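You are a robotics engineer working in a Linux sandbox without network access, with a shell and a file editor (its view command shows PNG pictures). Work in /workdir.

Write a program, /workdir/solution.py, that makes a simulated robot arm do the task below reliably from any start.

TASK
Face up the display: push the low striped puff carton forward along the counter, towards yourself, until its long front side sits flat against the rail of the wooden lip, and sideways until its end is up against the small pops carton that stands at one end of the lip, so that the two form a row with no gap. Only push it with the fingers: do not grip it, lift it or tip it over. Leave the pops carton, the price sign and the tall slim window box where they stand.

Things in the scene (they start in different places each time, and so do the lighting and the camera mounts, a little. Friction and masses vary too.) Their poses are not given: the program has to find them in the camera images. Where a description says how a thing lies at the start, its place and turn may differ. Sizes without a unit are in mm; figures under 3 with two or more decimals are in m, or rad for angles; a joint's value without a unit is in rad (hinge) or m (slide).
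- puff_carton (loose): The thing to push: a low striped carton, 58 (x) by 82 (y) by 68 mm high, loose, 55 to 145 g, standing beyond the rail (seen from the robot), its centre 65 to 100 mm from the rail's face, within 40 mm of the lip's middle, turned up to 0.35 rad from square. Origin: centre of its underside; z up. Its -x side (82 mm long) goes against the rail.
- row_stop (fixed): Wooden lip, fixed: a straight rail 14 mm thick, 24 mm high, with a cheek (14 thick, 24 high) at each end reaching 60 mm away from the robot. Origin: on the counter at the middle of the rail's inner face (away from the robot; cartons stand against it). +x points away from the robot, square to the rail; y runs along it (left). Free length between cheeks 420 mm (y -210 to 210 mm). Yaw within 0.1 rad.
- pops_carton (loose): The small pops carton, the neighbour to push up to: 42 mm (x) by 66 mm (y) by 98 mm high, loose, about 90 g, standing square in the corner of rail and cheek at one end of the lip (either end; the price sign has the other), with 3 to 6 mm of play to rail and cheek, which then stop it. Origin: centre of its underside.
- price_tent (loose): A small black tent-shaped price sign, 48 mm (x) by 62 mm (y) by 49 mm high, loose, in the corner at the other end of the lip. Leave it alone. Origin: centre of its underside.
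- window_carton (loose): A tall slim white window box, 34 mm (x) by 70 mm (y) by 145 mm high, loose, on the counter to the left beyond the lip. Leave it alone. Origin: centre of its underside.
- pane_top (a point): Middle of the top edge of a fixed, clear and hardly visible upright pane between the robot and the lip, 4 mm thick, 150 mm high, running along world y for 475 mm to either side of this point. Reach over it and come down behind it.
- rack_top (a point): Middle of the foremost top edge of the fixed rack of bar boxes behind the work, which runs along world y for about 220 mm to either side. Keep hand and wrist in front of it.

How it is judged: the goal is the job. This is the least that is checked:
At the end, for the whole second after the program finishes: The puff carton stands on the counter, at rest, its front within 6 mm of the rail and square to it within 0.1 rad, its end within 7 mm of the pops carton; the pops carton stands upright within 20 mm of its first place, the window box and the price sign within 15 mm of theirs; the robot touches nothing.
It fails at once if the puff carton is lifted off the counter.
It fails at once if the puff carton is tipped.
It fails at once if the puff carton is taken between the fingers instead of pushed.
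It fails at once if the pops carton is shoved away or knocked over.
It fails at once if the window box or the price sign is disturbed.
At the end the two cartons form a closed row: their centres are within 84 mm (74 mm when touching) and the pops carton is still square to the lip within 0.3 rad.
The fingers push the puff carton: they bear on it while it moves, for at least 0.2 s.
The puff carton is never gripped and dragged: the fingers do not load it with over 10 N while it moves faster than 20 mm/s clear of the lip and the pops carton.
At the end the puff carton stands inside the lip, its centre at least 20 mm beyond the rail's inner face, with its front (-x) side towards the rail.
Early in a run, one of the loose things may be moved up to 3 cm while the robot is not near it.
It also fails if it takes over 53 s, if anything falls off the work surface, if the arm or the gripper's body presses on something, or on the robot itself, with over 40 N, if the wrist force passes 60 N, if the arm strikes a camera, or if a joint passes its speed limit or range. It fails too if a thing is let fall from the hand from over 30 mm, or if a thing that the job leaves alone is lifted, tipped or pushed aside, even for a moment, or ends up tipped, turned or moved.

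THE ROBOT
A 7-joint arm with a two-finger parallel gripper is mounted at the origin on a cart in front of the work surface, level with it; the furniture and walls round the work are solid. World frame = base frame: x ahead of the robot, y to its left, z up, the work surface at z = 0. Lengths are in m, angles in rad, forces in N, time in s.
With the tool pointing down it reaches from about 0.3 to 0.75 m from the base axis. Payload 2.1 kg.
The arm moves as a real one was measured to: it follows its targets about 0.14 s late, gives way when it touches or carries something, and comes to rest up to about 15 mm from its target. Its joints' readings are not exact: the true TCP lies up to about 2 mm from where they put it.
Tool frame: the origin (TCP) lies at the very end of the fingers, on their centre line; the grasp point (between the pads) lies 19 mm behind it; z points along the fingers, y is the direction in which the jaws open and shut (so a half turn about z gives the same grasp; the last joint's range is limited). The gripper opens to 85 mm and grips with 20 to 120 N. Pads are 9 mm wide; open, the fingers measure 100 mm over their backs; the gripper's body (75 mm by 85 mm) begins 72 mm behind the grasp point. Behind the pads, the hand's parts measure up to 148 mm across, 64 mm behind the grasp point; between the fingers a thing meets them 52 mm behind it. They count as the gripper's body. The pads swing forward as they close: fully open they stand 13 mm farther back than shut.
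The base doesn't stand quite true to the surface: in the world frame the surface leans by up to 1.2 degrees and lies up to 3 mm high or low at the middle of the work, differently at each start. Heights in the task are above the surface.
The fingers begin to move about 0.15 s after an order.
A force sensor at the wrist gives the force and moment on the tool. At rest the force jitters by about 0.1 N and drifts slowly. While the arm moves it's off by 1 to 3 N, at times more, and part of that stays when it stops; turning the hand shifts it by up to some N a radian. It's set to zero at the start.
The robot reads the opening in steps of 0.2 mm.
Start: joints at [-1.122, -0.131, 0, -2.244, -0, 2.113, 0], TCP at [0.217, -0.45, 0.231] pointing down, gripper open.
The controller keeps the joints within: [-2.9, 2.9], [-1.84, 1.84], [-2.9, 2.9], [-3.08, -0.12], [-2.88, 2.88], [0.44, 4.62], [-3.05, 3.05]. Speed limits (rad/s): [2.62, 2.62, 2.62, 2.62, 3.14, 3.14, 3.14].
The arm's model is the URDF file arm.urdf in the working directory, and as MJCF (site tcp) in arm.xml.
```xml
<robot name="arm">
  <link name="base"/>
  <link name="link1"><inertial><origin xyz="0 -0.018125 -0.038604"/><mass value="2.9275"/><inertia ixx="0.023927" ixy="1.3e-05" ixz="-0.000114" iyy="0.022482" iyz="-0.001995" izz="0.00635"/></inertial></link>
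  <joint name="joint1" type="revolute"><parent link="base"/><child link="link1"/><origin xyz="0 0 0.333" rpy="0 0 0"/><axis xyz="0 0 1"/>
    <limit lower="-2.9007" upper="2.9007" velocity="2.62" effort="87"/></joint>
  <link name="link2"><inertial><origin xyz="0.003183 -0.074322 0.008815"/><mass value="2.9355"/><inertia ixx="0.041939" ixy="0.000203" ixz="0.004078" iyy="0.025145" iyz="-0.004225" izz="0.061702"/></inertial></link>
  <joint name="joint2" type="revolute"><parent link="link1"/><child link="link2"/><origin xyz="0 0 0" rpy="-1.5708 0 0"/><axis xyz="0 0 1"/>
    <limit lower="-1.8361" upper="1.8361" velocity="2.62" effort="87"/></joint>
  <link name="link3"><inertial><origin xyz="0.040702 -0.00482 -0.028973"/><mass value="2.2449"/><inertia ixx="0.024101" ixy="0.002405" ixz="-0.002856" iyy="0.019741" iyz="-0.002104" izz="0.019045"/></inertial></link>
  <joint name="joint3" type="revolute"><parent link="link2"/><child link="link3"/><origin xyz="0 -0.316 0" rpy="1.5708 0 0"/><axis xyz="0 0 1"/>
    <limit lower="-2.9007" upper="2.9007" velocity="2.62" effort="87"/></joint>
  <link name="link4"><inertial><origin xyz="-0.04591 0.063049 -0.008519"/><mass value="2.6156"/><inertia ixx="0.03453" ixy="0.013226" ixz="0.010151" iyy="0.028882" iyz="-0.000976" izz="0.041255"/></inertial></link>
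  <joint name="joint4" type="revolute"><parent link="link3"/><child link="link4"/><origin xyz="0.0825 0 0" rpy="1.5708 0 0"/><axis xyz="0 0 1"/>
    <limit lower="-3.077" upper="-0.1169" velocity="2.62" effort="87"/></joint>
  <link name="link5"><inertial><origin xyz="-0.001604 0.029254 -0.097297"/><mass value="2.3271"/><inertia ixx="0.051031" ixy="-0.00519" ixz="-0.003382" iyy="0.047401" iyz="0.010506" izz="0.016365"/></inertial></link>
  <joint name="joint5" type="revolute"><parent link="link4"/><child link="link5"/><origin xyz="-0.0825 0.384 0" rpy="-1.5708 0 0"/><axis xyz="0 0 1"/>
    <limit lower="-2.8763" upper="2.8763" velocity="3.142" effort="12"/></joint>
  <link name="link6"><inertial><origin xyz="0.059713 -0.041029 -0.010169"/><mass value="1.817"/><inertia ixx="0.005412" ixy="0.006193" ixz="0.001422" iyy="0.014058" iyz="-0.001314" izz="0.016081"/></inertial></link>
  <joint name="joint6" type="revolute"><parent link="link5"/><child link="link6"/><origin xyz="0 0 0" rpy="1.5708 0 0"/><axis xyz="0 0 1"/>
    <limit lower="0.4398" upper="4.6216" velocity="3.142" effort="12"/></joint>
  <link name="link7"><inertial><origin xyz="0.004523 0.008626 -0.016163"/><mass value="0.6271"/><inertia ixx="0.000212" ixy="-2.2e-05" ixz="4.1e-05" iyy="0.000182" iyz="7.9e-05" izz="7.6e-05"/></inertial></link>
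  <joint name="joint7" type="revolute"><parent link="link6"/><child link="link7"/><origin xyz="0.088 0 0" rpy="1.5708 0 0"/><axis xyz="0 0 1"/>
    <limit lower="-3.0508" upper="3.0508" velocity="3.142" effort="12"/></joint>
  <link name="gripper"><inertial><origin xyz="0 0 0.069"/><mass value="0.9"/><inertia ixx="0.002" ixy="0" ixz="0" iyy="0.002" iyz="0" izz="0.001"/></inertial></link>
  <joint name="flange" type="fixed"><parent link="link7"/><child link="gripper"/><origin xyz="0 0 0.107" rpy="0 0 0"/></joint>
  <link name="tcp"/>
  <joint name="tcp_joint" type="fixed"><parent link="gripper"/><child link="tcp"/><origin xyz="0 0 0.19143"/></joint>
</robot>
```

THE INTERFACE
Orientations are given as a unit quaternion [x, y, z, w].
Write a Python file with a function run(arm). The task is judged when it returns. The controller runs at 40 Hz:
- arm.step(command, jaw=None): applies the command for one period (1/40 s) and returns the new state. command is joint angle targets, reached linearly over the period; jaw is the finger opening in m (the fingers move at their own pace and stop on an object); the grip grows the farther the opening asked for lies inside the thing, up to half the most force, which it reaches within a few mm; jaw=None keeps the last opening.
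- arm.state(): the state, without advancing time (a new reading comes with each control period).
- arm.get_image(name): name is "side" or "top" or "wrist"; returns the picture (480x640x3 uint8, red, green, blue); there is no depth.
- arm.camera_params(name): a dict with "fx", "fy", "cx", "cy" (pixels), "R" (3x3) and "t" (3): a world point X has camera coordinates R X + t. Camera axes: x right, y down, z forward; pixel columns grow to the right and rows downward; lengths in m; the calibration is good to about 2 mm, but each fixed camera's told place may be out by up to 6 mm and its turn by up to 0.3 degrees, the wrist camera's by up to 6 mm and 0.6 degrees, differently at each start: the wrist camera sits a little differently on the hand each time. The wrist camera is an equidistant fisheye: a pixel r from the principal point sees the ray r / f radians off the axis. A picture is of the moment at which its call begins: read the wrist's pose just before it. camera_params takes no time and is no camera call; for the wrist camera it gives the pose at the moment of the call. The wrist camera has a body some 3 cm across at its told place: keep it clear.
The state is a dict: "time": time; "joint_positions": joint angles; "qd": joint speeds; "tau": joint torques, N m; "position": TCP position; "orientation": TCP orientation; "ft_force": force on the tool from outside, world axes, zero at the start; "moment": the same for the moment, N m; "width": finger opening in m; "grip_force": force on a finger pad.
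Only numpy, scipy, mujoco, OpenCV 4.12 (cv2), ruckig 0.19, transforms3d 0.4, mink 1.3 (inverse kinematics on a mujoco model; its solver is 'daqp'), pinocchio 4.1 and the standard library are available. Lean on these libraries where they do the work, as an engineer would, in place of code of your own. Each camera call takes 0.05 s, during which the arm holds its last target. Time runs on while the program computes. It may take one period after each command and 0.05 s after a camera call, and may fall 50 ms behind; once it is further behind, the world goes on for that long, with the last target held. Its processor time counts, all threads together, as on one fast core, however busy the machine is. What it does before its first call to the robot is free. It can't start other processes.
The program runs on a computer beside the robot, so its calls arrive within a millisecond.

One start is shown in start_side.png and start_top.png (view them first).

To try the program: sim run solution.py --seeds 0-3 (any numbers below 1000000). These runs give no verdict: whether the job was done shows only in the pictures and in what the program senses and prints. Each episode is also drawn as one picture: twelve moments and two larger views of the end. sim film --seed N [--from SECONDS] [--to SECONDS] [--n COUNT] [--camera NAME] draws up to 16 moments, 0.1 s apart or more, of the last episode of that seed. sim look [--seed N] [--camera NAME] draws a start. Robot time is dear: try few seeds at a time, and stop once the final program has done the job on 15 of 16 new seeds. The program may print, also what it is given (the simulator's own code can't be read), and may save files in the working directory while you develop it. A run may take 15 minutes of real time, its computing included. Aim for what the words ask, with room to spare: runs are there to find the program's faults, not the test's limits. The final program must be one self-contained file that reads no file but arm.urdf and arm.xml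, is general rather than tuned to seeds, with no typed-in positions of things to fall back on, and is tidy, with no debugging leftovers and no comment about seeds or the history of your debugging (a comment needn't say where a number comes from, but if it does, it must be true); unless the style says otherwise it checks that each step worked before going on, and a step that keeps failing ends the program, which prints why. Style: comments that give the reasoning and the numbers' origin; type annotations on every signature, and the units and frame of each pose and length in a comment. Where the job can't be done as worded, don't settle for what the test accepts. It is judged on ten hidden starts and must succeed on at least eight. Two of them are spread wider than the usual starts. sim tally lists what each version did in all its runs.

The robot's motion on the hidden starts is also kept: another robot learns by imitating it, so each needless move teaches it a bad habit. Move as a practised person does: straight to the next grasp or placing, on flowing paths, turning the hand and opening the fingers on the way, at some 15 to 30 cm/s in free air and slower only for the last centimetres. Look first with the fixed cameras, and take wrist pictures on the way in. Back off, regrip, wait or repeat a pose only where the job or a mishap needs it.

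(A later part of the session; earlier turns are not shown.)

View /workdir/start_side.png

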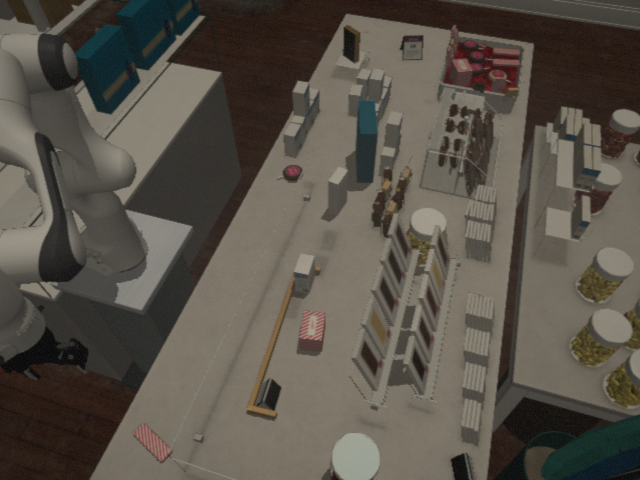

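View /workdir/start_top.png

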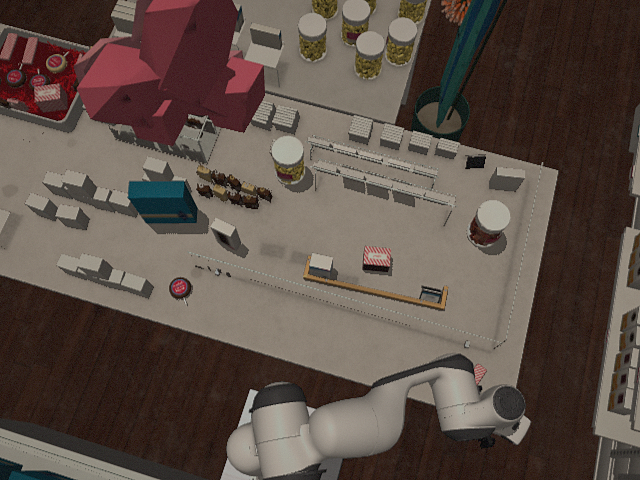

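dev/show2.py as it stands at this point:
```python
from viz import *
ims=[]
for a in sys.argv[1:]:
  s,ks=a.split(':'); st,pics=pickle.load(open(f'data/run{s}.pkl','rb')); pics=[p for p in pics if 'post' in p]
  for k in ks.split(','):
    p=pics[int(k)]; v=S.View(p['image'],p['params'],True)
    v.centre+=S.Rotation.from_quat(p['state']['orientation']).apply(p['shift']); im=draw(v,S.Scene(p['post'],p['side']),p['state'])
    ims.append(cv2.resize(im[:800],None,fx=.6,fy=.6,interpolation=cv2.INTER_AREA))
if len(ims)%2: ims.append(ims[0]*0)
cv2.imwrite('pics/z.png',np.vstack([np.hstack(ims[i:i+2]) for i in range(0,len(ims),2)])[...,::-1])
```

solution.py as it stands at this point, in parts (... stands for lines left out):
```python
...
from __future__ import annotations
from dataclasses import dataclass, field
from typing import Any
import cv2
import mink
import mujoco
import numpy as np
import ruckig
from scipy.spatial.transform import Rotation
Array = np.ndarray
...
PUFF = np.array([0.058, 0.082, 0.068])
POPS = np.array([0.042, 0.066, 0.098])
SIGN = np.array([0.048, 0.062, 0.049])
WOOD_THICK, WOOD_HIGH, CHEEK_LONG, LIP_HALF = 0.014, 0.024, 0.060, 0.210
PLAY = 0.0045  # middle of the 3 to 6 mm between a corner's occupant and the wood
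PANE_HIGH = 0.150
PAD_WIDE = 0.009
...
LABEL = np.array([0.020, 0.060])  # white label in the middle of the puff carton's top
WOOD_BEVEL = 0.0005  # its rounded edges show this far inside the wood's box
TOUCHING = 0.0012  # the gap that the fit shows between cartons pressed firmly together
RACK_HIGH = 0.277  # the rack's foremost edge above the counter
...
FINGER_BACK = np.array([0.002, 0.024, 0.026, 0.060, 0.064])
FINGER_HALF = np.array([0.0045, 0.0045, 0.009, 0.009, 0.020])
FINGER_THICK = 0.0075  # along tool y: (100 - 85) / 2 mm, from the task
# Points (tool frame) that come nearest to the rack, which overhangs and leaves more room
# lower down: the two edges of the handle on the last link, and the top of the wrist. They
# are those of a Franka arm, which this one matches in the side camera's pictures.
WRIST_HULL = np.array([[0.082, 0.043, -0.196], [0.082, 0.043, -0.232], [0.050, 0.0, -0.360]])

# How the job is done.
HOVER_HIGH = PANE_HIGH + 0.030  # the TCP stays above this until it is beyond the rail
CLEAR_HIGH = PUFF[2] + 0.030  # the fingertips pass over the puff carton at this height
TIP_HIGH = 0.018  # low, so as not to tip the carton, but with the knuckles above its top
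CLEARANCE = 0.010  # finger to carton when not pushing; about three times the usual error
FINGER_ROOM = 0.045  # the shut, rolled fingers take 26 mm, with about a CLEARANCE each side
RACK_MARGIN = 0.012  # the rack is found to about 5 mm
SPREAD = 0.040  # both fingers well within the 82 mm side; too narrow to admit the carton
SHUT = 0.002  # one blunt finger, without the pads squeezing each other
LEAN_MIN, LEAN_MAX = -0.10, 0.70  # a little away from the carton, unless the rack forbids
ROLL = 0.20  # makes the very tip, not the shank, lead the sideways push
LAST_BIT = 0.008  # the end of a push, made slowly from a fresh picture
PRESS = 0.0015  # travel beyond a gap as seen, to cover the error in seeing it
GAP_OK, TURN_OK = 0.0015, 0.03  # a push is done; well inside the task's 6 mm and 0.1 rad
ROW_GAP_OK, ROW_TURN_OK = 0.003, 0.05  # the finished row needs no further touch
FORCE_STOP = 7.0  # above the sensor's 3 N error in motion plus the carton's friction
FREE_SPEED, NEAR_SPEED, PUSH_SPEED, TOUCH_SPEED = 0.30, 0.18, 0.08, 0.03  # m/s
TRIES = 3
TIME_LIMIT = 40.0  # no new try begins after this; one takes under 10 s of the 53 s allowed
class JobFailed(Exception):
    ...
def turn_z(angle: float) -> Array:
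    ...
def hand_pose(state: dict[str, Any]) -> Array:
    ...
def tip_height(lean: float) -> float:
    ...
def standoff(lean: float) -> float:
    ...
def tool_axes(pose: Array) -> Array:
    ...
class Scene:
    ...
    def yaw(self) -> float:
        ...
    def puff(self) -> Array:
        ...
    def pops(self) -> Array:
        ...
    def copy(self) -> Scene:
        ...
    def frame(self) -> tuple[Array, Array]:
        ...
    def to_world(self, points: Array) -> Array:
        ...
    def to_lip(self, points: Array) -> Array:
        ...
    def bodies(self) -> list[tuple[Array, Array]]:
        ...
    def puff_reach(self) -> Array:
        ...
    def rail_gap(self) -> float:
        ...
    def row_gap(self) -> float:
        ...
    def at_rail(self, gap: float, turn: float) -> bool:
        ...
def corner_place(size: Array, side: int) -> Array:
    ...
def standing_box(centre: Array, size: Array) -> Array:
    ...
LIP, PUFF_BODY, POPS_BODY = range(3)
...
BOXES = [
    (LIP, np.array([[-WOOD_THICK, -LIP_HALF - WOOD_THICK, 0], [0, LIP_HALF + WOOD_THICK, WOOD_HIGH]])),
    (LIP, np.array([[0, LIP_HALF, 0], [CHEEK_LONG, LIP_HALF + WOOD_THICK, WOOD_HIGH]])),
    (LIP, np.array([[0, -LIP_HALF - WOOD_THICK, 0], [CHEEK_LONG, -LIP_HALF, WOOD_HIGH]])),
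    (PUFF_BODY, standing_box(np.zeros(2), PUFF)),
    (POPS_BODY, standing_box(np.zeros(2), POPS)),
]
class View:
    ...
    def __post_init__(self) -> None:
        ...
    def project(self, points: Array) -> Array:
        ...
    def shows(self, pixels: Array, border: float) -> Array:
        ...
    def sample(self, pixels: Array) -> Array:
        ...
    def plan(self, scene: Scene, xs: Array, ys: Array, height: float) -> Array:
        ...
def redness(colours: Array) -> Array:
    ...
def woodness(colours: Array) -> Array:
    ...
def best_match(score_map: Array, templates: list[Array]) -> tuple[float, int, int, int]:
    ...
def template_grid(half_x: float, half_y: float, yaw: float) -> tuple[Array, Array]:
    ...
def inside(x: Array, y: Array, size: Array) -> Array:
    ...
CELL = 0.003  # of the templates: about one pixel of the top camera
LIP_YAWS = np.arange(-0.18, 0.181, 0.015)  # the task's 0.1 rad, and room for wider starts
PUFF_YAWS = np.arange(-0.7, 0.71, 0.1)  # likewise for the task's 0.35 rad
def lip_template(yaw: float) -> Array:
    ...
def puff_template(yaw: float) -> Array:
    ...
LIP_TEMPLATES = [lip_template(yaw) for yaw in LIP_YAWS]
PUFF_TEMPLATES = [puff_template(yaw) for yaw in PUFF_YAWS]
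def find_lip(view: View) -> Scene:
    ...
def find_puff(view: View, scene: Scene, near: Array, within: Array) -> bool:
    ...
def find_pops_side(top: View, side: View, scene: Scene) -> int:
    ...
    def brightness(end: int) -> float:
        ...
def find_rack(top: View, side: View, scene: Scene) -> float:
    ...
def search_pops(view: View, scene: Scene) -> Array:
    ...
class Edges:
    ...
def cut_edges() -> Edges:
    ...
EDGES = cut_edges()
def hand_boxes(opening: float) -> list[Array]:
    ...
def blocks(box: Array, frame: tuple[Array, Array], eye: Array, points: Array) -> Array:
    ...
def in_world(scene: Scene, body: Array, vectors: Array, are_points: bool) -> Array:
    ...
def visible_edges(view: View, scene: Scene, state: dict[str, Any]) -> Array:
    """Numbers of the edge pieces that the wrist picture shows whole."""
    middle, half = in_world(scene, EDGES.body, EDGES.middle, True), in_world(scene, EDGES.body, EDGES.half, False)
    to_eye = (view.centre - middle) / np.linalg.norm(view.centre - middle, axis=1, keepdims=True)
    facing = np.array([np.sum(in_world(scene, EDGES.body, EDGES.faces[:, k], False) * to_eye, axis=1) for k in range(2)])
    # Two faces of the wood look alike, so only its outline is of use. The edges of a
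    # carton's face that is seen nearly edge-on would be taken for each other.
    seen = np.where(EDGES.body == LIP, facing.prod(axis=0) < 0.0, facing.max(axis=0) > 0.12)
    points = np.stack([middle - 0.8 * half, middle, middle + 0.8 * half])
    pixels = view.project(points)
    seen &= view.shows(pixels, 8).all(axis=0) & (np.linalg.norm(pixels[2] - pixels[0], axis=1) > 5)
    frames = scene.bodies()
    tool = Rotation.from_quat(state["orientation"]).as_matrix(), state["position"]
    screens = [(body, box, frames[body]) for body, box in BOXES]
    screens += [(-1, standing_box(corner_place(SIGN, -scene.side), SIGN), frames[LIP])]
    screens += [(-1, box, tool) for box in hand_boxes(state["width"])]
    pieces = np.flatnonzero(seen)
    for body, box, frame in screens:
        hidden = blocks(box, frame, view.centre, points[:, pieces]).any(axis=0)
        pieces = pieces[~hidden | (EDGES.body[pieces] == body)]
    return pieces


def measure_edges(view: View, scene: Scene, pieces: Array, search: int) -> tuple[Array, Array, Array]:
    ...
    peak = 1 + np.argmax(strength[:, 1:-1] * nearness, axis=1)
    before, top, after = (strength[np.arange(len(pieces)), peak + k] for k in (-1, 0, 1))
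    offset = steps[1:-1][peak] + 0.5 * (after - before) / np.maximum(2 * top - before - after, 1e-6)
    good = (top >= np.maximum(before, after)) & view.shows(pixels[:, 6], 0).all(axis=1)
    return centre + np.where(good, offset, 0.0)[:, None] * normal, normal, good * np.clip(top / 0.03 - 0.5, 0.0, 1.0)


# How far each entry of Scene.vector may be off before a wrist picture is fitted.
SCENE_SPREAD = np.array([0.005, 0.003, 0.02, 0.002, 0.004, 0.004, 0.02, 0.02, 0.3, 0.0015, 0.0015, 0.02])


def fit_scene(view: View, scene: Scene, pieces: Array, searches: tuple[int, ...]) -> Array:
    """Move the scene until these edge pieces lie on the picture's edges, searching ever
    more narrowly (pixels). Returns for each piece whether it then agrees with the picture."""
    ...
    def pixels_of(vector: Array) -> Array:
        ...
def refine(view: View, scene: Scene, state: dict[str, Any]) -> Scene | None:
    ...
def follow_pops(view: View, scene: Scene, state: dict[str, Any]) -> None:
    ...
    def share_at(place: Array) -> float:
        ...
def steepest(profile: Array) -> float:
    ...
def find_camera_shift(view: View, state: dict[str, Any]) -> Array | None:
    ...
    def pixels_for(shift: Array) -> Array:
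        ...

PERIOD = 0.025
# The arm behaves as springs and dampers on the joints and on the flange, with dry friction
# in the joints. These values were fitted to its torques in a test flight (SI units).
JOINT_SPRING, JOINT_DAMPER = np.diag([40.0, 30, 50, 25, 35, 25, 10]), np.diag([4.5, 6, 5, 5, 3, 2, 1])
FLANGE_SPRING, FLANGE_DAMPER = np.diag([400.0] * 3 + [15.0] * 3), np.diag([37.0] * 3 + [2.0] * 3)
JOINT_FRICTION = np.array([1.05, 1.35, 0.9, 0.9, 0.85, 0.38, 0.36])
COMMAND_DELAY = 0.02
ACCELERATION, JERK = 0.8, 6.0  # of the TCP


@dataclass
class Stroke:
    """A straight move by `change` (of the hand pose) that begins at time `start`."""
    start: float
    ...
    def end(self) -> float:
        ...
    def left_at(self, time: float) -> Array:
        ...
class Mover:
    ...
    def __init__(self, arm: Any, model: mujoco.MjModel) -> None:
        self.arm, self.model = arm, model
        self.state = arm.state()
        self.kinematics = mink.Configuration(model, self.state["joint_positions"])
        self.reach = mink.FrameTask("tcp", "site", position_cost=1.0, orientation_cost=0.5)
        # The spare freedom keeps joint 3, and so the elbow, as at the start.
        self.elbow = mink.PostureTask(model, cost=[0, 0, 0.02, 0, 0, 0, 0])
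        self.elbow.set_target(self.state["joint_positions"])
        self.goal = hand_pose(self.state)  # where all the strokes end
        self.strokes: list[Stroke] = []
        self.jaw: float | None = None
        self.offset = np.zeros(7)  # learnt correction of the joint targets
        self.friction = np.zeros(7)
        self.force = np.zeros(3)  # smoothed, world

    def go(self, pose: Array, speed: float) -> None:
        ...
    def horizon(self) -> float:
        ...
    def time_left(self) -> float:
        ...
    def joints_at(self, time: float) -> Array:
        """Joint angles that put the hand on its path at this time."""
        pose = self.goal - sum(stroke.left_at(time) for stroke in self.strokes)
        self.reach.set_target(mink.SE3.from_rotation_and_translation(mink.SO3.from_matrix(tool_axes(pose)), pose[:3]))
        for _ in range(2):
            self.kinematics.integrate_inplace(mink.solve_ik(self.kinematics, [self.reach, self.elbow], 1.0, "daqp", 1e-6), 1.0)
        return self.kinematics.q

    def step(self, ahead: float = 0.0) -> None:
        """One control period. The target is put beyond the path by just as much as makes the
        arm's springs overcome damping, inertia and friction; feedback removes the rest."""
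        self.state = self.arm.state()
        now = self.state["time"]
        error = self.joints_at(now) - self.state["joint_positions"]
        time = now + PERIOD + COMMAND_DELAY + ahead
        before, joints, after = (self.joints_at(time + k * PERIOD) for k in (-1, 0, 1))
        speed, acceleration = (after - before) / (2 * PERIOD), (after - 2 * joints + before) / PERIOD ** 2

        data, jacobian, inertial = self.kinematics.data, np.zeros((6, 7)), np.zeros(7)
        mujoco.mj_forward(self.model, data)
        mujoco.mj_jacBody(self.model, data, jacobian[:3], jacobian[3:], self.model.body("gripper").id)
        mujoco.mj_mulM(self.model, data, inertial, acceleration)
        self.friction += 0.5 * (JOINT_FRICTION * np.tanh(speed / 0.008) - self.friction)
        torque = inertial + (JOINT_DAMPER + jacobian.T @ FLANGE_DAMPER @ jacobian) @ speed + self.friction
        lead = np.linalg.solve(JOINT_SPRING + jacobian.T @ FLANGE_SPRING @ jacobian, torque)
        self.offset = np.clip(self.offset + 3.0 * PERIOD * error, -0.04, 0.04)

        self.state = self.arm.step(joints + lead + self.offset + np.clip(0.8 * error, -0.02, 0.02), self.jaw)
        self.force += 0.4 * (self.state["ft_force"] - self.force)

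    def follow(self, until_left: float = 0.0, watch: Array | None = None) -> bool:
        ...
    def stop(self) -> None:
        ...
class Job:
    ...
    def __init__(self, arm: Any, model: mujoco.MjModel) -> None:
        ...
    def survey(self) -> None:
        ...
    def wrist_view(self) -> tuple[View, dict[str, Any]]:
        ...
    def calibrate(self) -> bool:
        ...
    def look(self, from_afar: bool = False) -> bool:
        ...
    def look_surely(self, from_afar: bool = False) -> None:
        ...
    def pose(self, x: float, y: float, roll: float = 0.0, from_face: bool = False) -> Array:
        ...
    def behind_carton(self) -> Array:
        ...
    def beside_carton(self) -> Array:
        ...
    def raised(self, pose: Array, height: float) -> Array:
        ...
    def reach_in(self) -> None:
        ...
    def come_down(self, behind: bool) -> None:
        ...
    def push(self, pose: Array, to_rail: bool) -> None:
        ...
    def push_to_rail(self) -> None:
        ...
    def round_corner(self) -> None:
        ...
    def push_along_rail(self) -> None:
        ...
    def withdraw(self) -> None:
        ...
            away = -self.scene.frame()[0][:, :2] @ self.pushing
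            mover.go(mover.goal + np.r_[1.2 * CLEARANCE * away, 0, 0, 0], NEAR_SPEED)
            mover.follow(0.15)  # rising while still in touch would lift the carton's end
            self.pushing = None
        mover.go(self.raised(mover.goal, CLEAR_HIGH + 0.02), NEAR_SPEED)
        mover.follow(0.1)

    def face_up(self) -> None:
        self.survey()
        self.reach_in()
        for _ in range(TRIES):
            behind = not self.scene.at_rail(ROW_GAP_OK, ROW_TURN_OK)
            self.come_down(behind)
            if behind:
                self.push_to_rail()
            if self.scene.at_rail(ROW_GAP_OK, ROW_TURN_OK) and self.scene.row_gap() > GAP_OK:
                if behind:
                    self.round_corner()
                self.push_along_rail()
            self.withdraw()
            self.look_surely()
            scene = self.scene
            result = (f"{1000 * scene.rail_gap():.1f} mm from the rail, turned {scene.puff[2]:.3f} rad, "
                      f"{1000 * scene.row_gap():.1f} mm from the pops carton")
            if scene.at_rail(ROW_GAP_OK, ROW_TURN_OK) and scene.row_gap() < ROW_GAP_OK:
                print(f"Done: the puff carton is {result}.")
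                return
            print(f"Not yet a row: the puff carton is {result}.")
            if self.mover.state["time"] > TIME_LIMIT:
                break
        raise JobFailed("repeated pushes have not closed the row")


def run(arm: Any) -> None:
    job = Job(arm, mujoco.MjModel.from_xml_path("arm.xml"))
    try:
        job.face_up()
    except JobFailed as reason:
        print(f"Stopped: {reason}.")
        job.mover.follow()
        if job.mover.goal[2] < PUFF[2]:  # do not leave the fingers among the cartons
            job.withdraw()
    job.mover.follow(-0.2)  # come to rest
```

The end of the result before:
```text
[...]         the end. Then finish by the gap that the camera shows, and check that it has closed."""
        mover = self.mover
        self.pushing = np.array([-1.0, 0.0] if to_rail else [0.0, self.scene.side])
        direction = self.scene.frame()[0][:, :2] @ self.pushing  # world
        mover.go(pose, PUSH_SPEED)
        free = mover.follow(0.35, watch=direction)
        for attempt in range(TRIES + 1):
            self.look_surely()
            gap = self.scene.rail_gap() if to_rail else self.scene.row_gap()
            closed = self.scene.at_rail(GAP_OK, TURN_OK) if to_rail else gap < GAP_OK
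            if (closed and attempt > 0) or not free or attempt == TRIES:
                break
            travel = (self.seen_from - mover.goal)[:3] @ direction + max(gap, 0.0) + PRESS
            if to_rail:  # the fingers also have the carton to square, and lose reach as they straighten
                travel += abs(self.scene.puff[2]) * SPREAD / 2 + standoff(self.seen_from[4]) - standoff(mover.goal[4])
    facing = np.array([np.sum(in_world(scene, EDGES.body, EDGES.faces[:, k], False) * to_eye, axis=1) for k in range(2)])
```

```bash
cd /workdir; python - <<'E'
s=open('solution.py').read()
def rep(a,b):
    global s
    assert s.count(a)==1,(s.count(a),a); s=s.replace(a,b)
rep('''    facing = np.array([np.sum(in_world(scene, EDGES.body, EDGES.faces[:, k], False) * to_eye, axis=1) for k in range(2)])''','''    normals = np.array([in_world(scene, EDGES.body, EDGES.faces[:, k], False) for k in range(2)])
    facing = np.sum(normals * to_eye, axis=2)''')
rep('''            self.kinematics.integrate_inplace(mink.solve_ik(self.kinematics, [self.reach, self.elbow], 1.0, "daqp", 1e-6), 1.0)''','''            change = mink.solve_ik(self.kinematics, [self.reach, self.elbow], 1.0, "daqp", 1e-6)
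            self.kinematics.integrate_inplace(change, 1.0)''')
rep('''COMMAND_DELAY = 0.02
ACCELERATION, JERK = 0.8, 6.0  # of the TCP''','''COMMAND_DELAY = 0.02  # s, from the same fit
# Feedback on the joint error (1/s and 1), mild for a lag of 0.14 s. It is limited (rad), so
# that the arm stays soft against an obstacle.
INTEGRAL_GAIN, INTEGRAL_MAX, ERROR_GAIN, ERROR_MAX = 3.0, 0.04, 0.8, 0.02
ACCELERATION, JERK = 0.8, 6.0  # of the TCP (m/s^2, m/s^3); gentle, to keep the force sensor quiet''')
rep('''        self.friction += 0.5 *''','''        # Smoothed, so that the target does not jump when a joint reverses.
        self.friction += 0.5 *''')
rep('''np.clip(self.offset + 3.0 * PERIOD * error, -0.04, 0.04)

        self.state = self.arm.step(joints + lead + self.offset + np.clip(0.8 * error, -0.02, 0.02), self.jaw)''','''np.clip(self.offset + INTEGRAL_GAIN * PERIOD * error, -INTEGRAL_MAX, INTEGRAL_MAX)
        feedback = self.offset + np.clip(ERROR_GAIN * error, -ERROR_MAX, ERROR_MAX)

        self.state = self.arm.step(joints + lead + feedback, self.jaw)''')
rep("        self.friction = np.zeros(7)\n","        self.friction = np.zeros(7)  # N m allowed for in each joint\n")
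rep("        self.jaw: float | None = None\n","        self.jaw: float | None = None  # finger opening asked for\n")
rep('''# How far each entry of Scene.vector may be off before a wrist picture is fitted.''','''# How far each entry of Scene.vector may be off (m, rad) before a wrist picture is fitted.
# What the picture does not show is thereby held where it was.''')
rep('''    def face_up(self) -> None:
''','''    def face_up(self) -> None:
        """The whole job. A further try makes only the pushes that are still needed."""
''')
rep('''def run(arm: Any) -> None:
''','''def run(arm: Any) -> None:
    """Do the job, or print why it cannot be done."""
''')
rep("# How the job is done.","# How the job is done (m, rad, N, s; heights are above the counter).")
open('solution.py','w').write(s)
E
sed -n '860,950p' solution.py; sim run solution.py --seeds 100-107 | grep -v drawn
```

```text
        for attempt in range(TRIES + 1):
            self.look_surely()
            gap = self.scene.rail_gap() if to_rail else self.scene.row_gap()
            closed = self.scene.at_rail(GAP_OK, TURN_OK) if to_rail else gap < GAP_OK
            if (closed and attempt > 0) or not free or attempt == TRIES:
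                break
            travel = (self.seen_from - mover.goal)[:3] @ direction + max(gap, 0.0) + PRESS
            if to_rail:  # the fingers also have the carton to square, and lose reach as they straighten
                travel += abs(self.scene.puff[2]) * SPREAD / 2 + standoff(self.seen_from[4]) - standoff(mover.goal[4])
            mover.go(mover.goal + np.r_[travel * direction, 0, 0, 0], TOUCH_SPEED if travel < 0.02 else PUSH_SPEED)
            free = mover.follow(watch=direction)
        mover.stop()

    def push_to_rail(self) -> None:
        """Straight to the rail, unless that would leave the fingers no room between carton
        and price sign: then aslant, by as much as their friction safely carries."""
        scene = self.scene
        y = scene.to_lip(self.mover.goal[:3])[1]
        room = LIP_HALF - PLAY - SIGN[1] - PUFF[1] / 2 + scene.side * y
        y += scene.side * np.clip(FINGER_ROOM - room, 0.0, 0.3 * max(scene.rail_gap(), 0.0))
        self.push(self.pose(PUFF[0] + LAST_BIT, y, from_face=True), to_rail=True)

    def round_corner(self) -> None:
        """Slip from the carton's back to its free end without rising, shutting the jaws."""
        mover, scene = self.mover, self.scene
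        back, beside = scene.puff[0] + scene.puff_reach()[0] + CLEARANCE, self.beside_carton()
        mover.go(self.pose(back, scene.to_lip(mover.goal[:3])[1], from_face=True), NEAR_SPEED)
        mover.jaw = SHUT
        mover.follow(0.25)
        mover.go(self.pose(back, scene.to_lip(beside[:3])[1], beside[5], from_face=True), NEAR_SPEED)
        mover.follow(0.28)
        mover.go(beside, NEAR_SPEED)
        mover.follow(0.22)

    def push_along_rail(self) -> None:
        """The fingertips drift towards the rail as they go, so their friction keeps the
        carton's near end against it."""
        scene = self.scene
        y = scene.pops[1] - scene.side * (POPS[1] / 2 + PUFF[1] + FINGER_THICK + LAST_BIT)
        self.push(self.pose(PUFF[0] / 2 + 0.008, y, scene.side * ROLL), to_rail=False)

    def withdraw(self) -> None:
        """Part from the carton, back the way of the last push, and rise."""
        mover = self.mover
        if self.pushing is not None:
            away = -self.scene.frame()[0][:, :2] @ self.pushing
            mover.go(mover.goal + np.r_[1.2 * CLEARANCE * away, 0, 0, 0], NEAR_SPEED)
            mover.follow(0.15)  # rising while still in touch would lift the carton's end
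            self.pushing = None
        mover.go(self.raised(mover.goal, CLEAR_HIGH + 0.02), NEAR_SPEED)
        mover.follow(0.1)

    def face_up(self) -> None:
        """The whole job. A further try makes only the pushes that are still needed."""
        self.survey()
        self.reach_in()
        for _ in range(TRIES):
            behind = not self.scene.at_rail(ROW_GAP_OK, ROW_TURN_OK)
            self.come_down(behind)
            if behind:
                self.push_to_rail()
            if self.scene.at_rail(ROW_GAP_OK, ROW_TURN_OK) and self.scene.row_gap() > GAP_OK:
                if behind:
                    self.round_corner()
                self.push_along_rail()
            self.withdraw()
            self.look_surely()
            scene = self.scene
            result = (f"{1000 * scene.rail_gap():.1f} mm from the rail, turned {scene.puff[2]:.3f} rad, "
                      f"{1000 * scene.row_gap():.1f} mm from the pops carton")
            if scene.at_rail(ROW_GAP_OK, ROW_TURN_OK) and scene.row_gap() < ROW_GAP_OK:
                print(f"Done: the puff carton is {result}.")
                return
            print(f"Not yet a row: the puff carton is {result}.")
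            if self.mover.state["time"] > TIME_LIMIT:
                break
        raise JobFailed("repeated pushes have not closed the row")


def run(arm: Any) -> None:
    """Do the job, or print why it cannot be done."""
    job = Job(arm, mujoco.MjModel.from_xml_path("arm.xml"))
    try:
        job.face_up()
    except JobFailed as reason:
        print(f"Stopped: {reason}.")
        job.mover.follow()
        if job.mover.goal[2] < PUFF[2]:  # do not leave the fingers among the cartons
            job.withdraw()
    job.mover.follow(-0.2)  # come to rest
seed 100: ran (11.32 s, 0.07 s of it while the program computed)
  peaks (forces smoothed over 0.04 s; joint_speed as a share of its limit): {'wrist_N': 3.62, 'joint_speed': 0.29}
  printed:
    Done: the puff carton is 0.7 mm from the rail, turned 0.001 rad, -0.1 mm from the pops carton.
seed 101: ran (10.79 s, 0.07 s of it while the program computed)
  peaks (forces smoothed over 0.04 s; joint_speed as a share of its limit): {'wrist_N': 2.25, 'joint_speed': 0.29}
  printed:
    Done: the puff carton is -0.4 mm from the rail, turned 0.001 rad, -0.4 mm from the pops carton.
seed 102: ran (10.38 s, 0.06 s of it while the program computed)
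  peaks (forces smoothed over 0.04 s; joint_speed as a share of its limit): {'wrist_N': 2.18, 'joint_speed': 0.32}
  printed:
    Done: the puff carton is -0.1 mm from the rail, turned -0.006 rad, -1.4 mm from the pops carton.
seed 103: ran (10.77 s, 0.09 s of it while the program computed)
  peaks (forces smoothed over 0.04 s; joint_speed as a share of its limit): {'wrist_N': 2.18, 'joint_speed': 0.26}
  printed:
    Done: the puff carton is -0.3 mm from the rail, turned 0.016 rad, -0.4 mm from the pops carton.
seed 104: ran (10.5 s, 0.05 s of it while the program computed)
  peaks (forces smoothed over 0.04 s; joint_speed as a share of its limit): {'wrist_N': 2.17, 'joint_speed': 0.35}
  printed:
    Done: the puff carton is 0.5 mm from the rail, turned 0.001 rad, 0.3 mm from the pops carton.
seed 105: ran (10.77 s, 0.05 s of it while the program computed)
  peaks (forces smoothed over 0.04 s; joint_speed as a share of its limit): {'wrist_N': 2.49, 'joint_speed': 0.26}
  printed:
    Done: the puff carton is 0.4 mm from the rail, turned 0.002 rad, -0.9 mm from the pops carton.
seed 106: ran (10.3 s, 0.07 s of it while the program computed)
  peaks (forces smoothed over 0.04 s; joint_speed as a share of its limit): {'wrist_N': 2.18, 'joint_speed': 0.34}
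  printed:
    Done: the puff carton is 0.2 mm from the rail, turned -0.001 rad, 0.2 mm from the pops carton.
seed 107: ran (10.37 s, 0.07 s of it while the program computed)
  peaks (forces smoothed over 0.04 s; joint_speed as a share of its limit): {'wrist_N': 2.95, 'joint_speed': 0.44}
  printed:
    Done: the puff carton is 0.5 mm from the rail, turned 0.002 rad, 0.5 mm from the pops carton.
8 run
```

```bash
cd /workdir; sim run solution.py --seeds 108-115 | grep -v drawn; python - <<'E'
import cv2,glob,numpy as np
ims=[]
for s in range(100,116):
    im=cv2.imread(sorted(glob.glob(f'pics/film_*_{s}.png'))[-1])[790:1000,0:600].copy(); cv2.putText(im,str(s),(5,20),0,.7,(0,255,0),2); ims.append(im)
cv2.imwrite('pics/z.png',np.vstack([np.hstack(ims[i:i+2]) for i in range(0,16,2)]))
E
sim film --seed 100 --from 3 --to 9 --n 16 --camera wrist; sim tally solution.py | tail -8
```

View /workdir/pics/z.png

```text
seed 108: ran (10.85 s, 0.07 s of it while the program computed)
  peaks (forces smoothed over 0.04 s; joint_speed as a share of its limit): {'wrist_N': 2.09, 'joint_speed': 0.45}
  printed:
    Done: the puff carton is 0.3 mm from the rail, turned 0.002 rad, 0.2 mm from the pops carton.
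seed 109: ran (10.27 s, 0.07 s of it while the program computed)
  peaks (forces smoothed over 0.04 s; joint_speed as a share of its limit): {'wrist_N': 2.22, 'joint_speed': 0.35}
  printed:
    Done: the puff carton is 0.1 mm from the rail, turned 0.002 rad, -0.5 mm from the pops carton.
seed 110: ran (10.98 s, 0.06 s of it while the program computed)
  peaks (forces smoothed over 0.04 s; joint_speed as a share of its limit): {'wrist_N': 2.19, 'joint_speed': 0.44}
  printed:
    Done: the puff carton is -0.1 mm from the rail, turned 0.004 rad, -0.3 mm from the pops carton.
seed 111: ran (10.17 s, 0.07 s of it while the program computed)
  peaks (forces smoothed over 0.04 s; joint_speed as a share of its limit): {'wrist_N': 2.43, 'joint_speed': 0.29}
  printed:
    Done: the puff carton is 0.3 mm from the rail, turned 0.002 rad, -0.2 mm from the pops carton.
seed 112: ran (10.38 s, 0.08 s of it while the program computed)
  peaks (forces smoothed over 0.04 s; joint_speed as a share of its limit): {'wrist_N': 2.06, 'joint_speed': 0.27}
  printed:
    Done: the puff carton is -0.0 mm from the rail, turned -0.000 rad, -0.4 mm from the pops carton.
seed 113: ran (9.98 s, 0.08 s of it while the program computed)
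  peaks (forces smoothed over 0.04 s; joint_speed as a share of its limit): {'wrist_N': 2.22, 'joint_speed': 0.25}
  printed:
    Done: the puff carton is 0.3 mm from the rail, turned -0.003 rad, -0.4 mm from the pops carton.
seed 114: ran (9.87 s, 0.07 s of it while the program computed)
  peaks (forces smoothed over 0.04 s; joint_speed as a share of its limit): {'wrist_N': 2.21, 'joint_speed': 0.25}
  printed:
    Done: the puff carton is 0.0 mm from the rail, turned 0.003 rad, 1.3 mm from the pops carton.
seed 115: ran (9.7 s, 0.07 s of it while the program computed)
  peaks (forces smoothed over 0.04 s; joint_speed as a share of its limit): {'wrist_N': 2.25, 'joint_speed': 0.46}
  printed:
    Done: the puff carton is 0.4 mm from the rail, turned 0.006 rad, -0.4 mm from the pops carton.
8 run
picture: /workdir/pics/part_0_100.png
version 4, dev/fly.py: 1 runs, on seeds 8; peak wrist force 1 N, highest fall 0 mm, largest shift of a thing to be left alone 0 mm
version 5, dev/logged.py: 1 runs, on seeds 1; peak wrist force 2 N, highest fall 0 mm, largest shift of a thing to be left alone 3 mm
version 6, dev/logged.py: 3 runs, on seeds 2,7-8; peak wrist force 2 N, highest fall 0 mm, largest shift of a thing to be left alone 0 mm
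version 7, dev/watch.py: 10 runs, on seeds 0-9; peak wrist force 0 N, highest fall 0 mm, largest shift of a thing to be left alone 0 mm
version 8, dev/logged.py: 3 runs, on seeds 5,9-10; peak wrist force 15 N, highest fall 9 mm, largest shift of a thing to be left alone 5 mm
version 9, dev/logged.py: 6 runs, on seeds 0,3-4,6,11-12; peak wrist force 2 N, highest fall 0 mm, largest shift of a thing to be left alone 3 mm
version 10, dev/logged.py: 3 runs, on seeds 13-15; peak wrist force 2 N, highest fall 0 mm, largest shift of a thing to be left alone 3 mm
version 11, solution.py as it stands: 16 runs, on seeds 100-115; peak wrist force 4 N, highest fall 0 mm, largest shift of a thing to be left alone 2 mm
```

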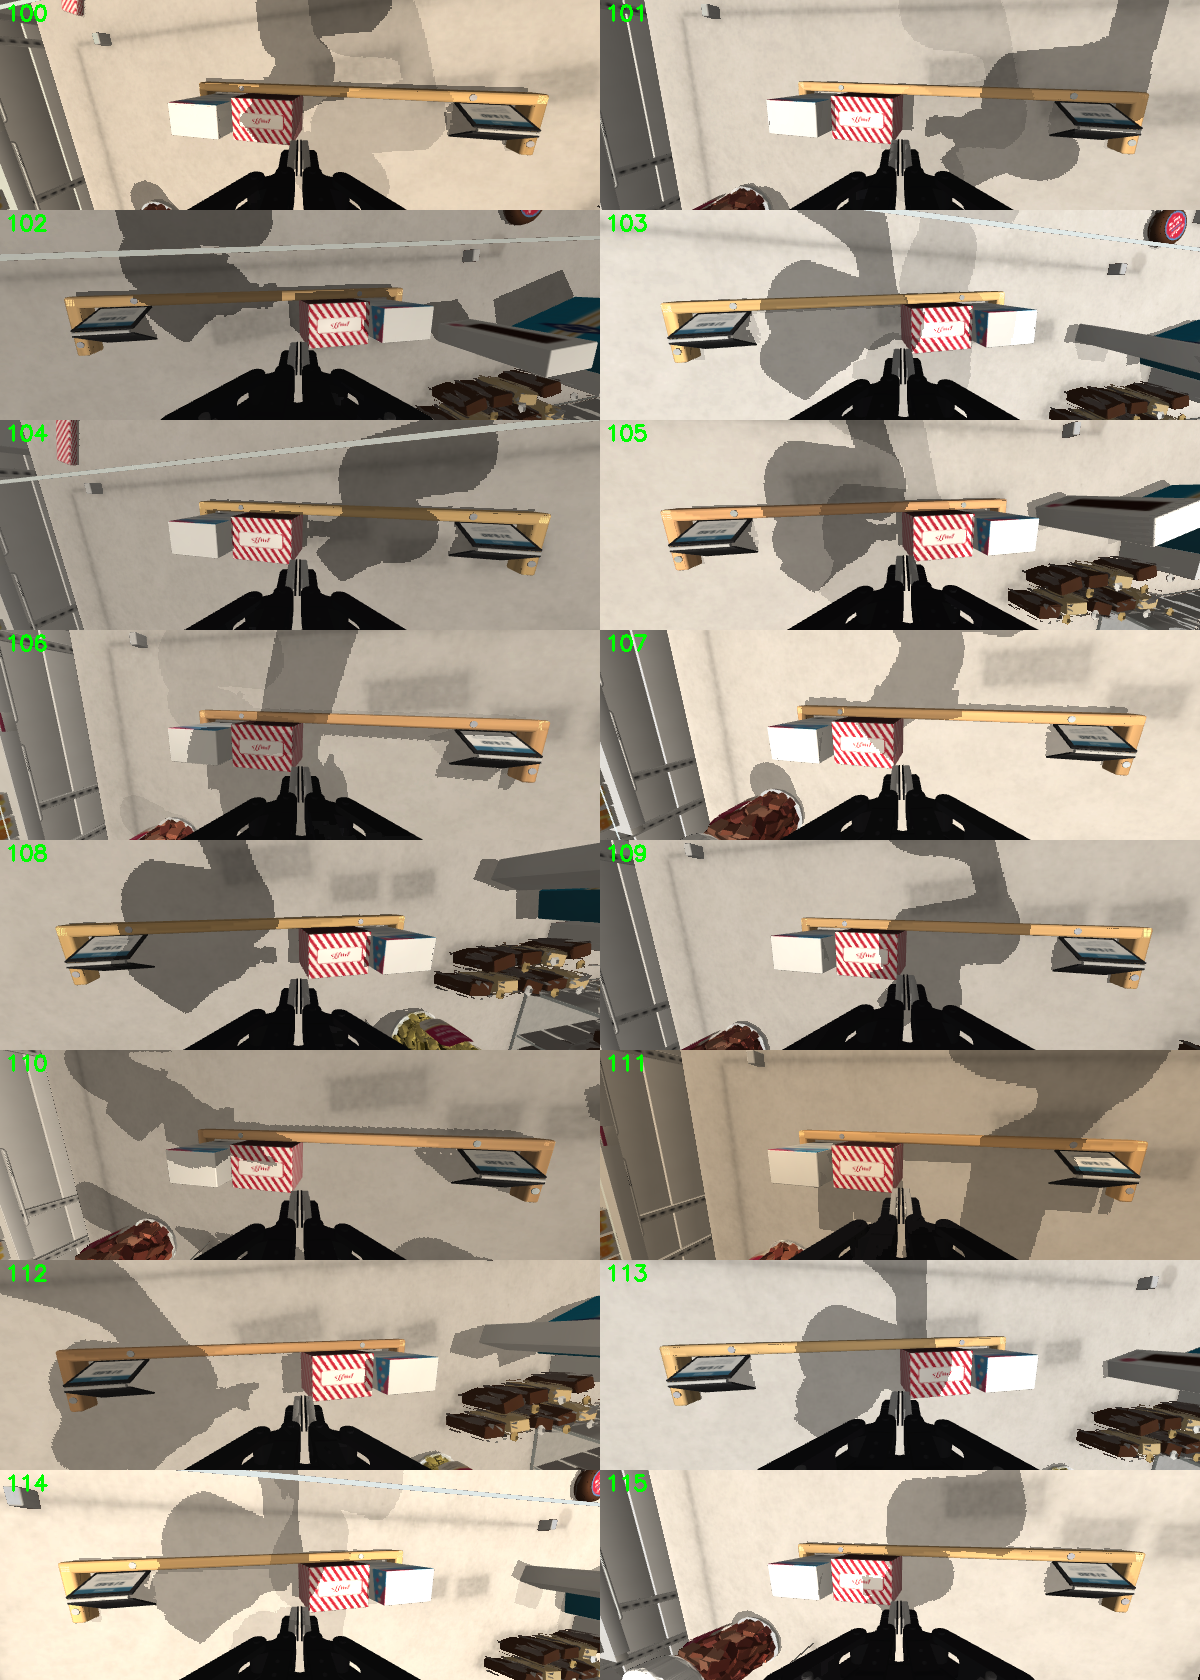

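View /workdir/pics/part_0_100.png

```bash
cd /workdir; sim tally | head -4; grep -n -i "seed\|debug\|pickle\|open(" solution.py; wc -l solution.py
```

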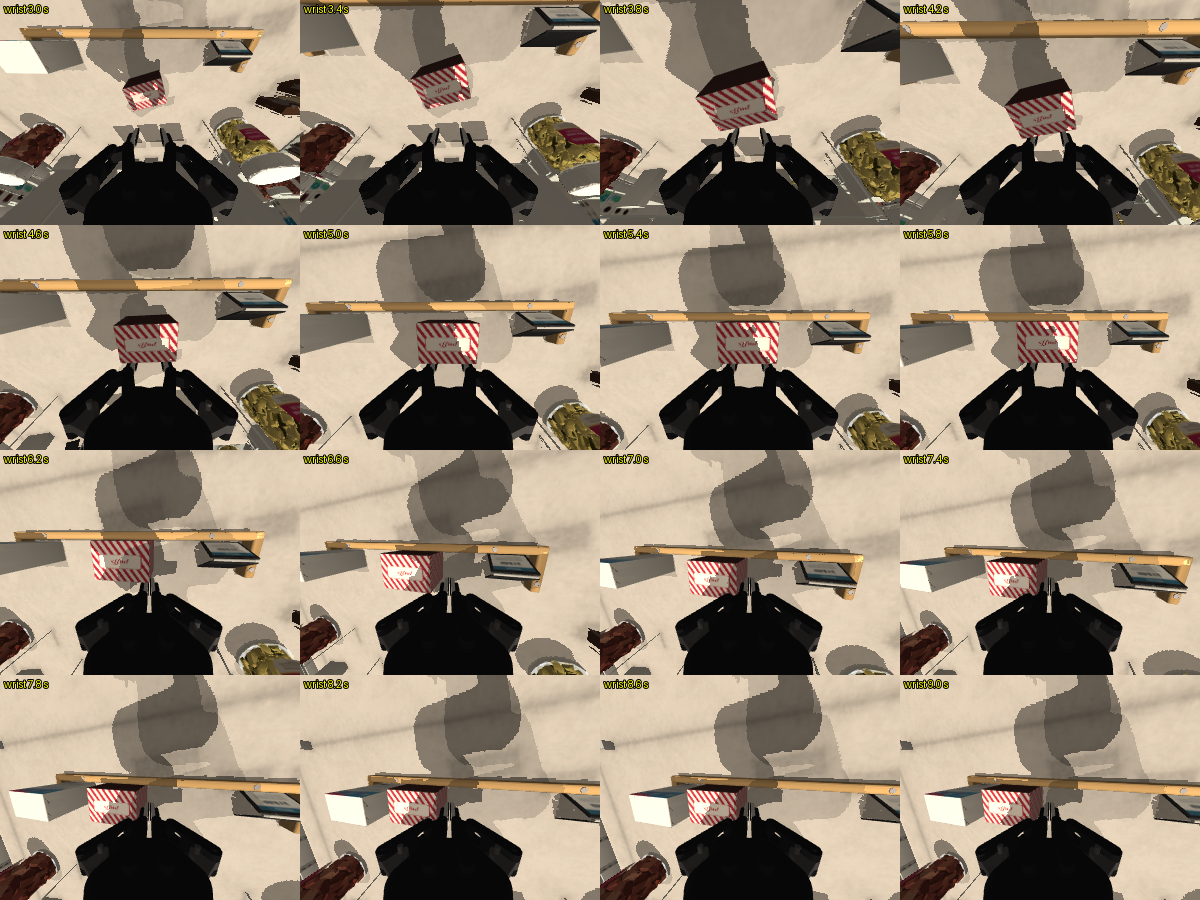

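```text
version 1, dev/cap.py: 1 runs, on seeds 0; peak wrist force 0 N, highest fall 0 mm, largest shift of a thing to be left alone 0 mm
version 2, dev/cap.py: 11 runs, on seeds 1-11; peak wrist force 0 N, highest fall 0 mm, largest shift of a thing to be left alone 0 mm
version 3, dev/fly.py: 1 runs, on seeds 8; peak wrist force 27 N, highest fall 0 mm, largest shift of a thing to be left alone 0 mm
version 4, dev/fly.py: 1 runs, on seeds 8; peak wrist force 1 N, highest fall 0 mm, largest shift of a thing to be left alone 0 mm
949 solution.py
```

```bash
cd /workdir; python - <<'E'
import ast,collections
src=open('solution.py').read(); t=ast.parse(src)
fs=[n for n in ast.walk(t) if isinstance(n,ast.FunctionDef)]
print('dups',[k for k,v in collections.Counter(f.name for f in fs).items() if v>1])
print('unannotated',[f.name for f in fs if f.returns is None or any(a.annotation is None and a.arg!='self' for a in f.args.args)])
import re
names=[f.name for f in fs]+[n.id for s in t.body if isinstance(s,ast.Assign) for n in ast.walk(s.targets[0]) if isinstance(n,ast.Name)]
print('unused',[n for n in names if len(re.findall(r'\b'+n+r'\b',src))<2])
E
```

```text
dups ['__init__']
unannotated []
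unused ['run', '__post_init__']
```

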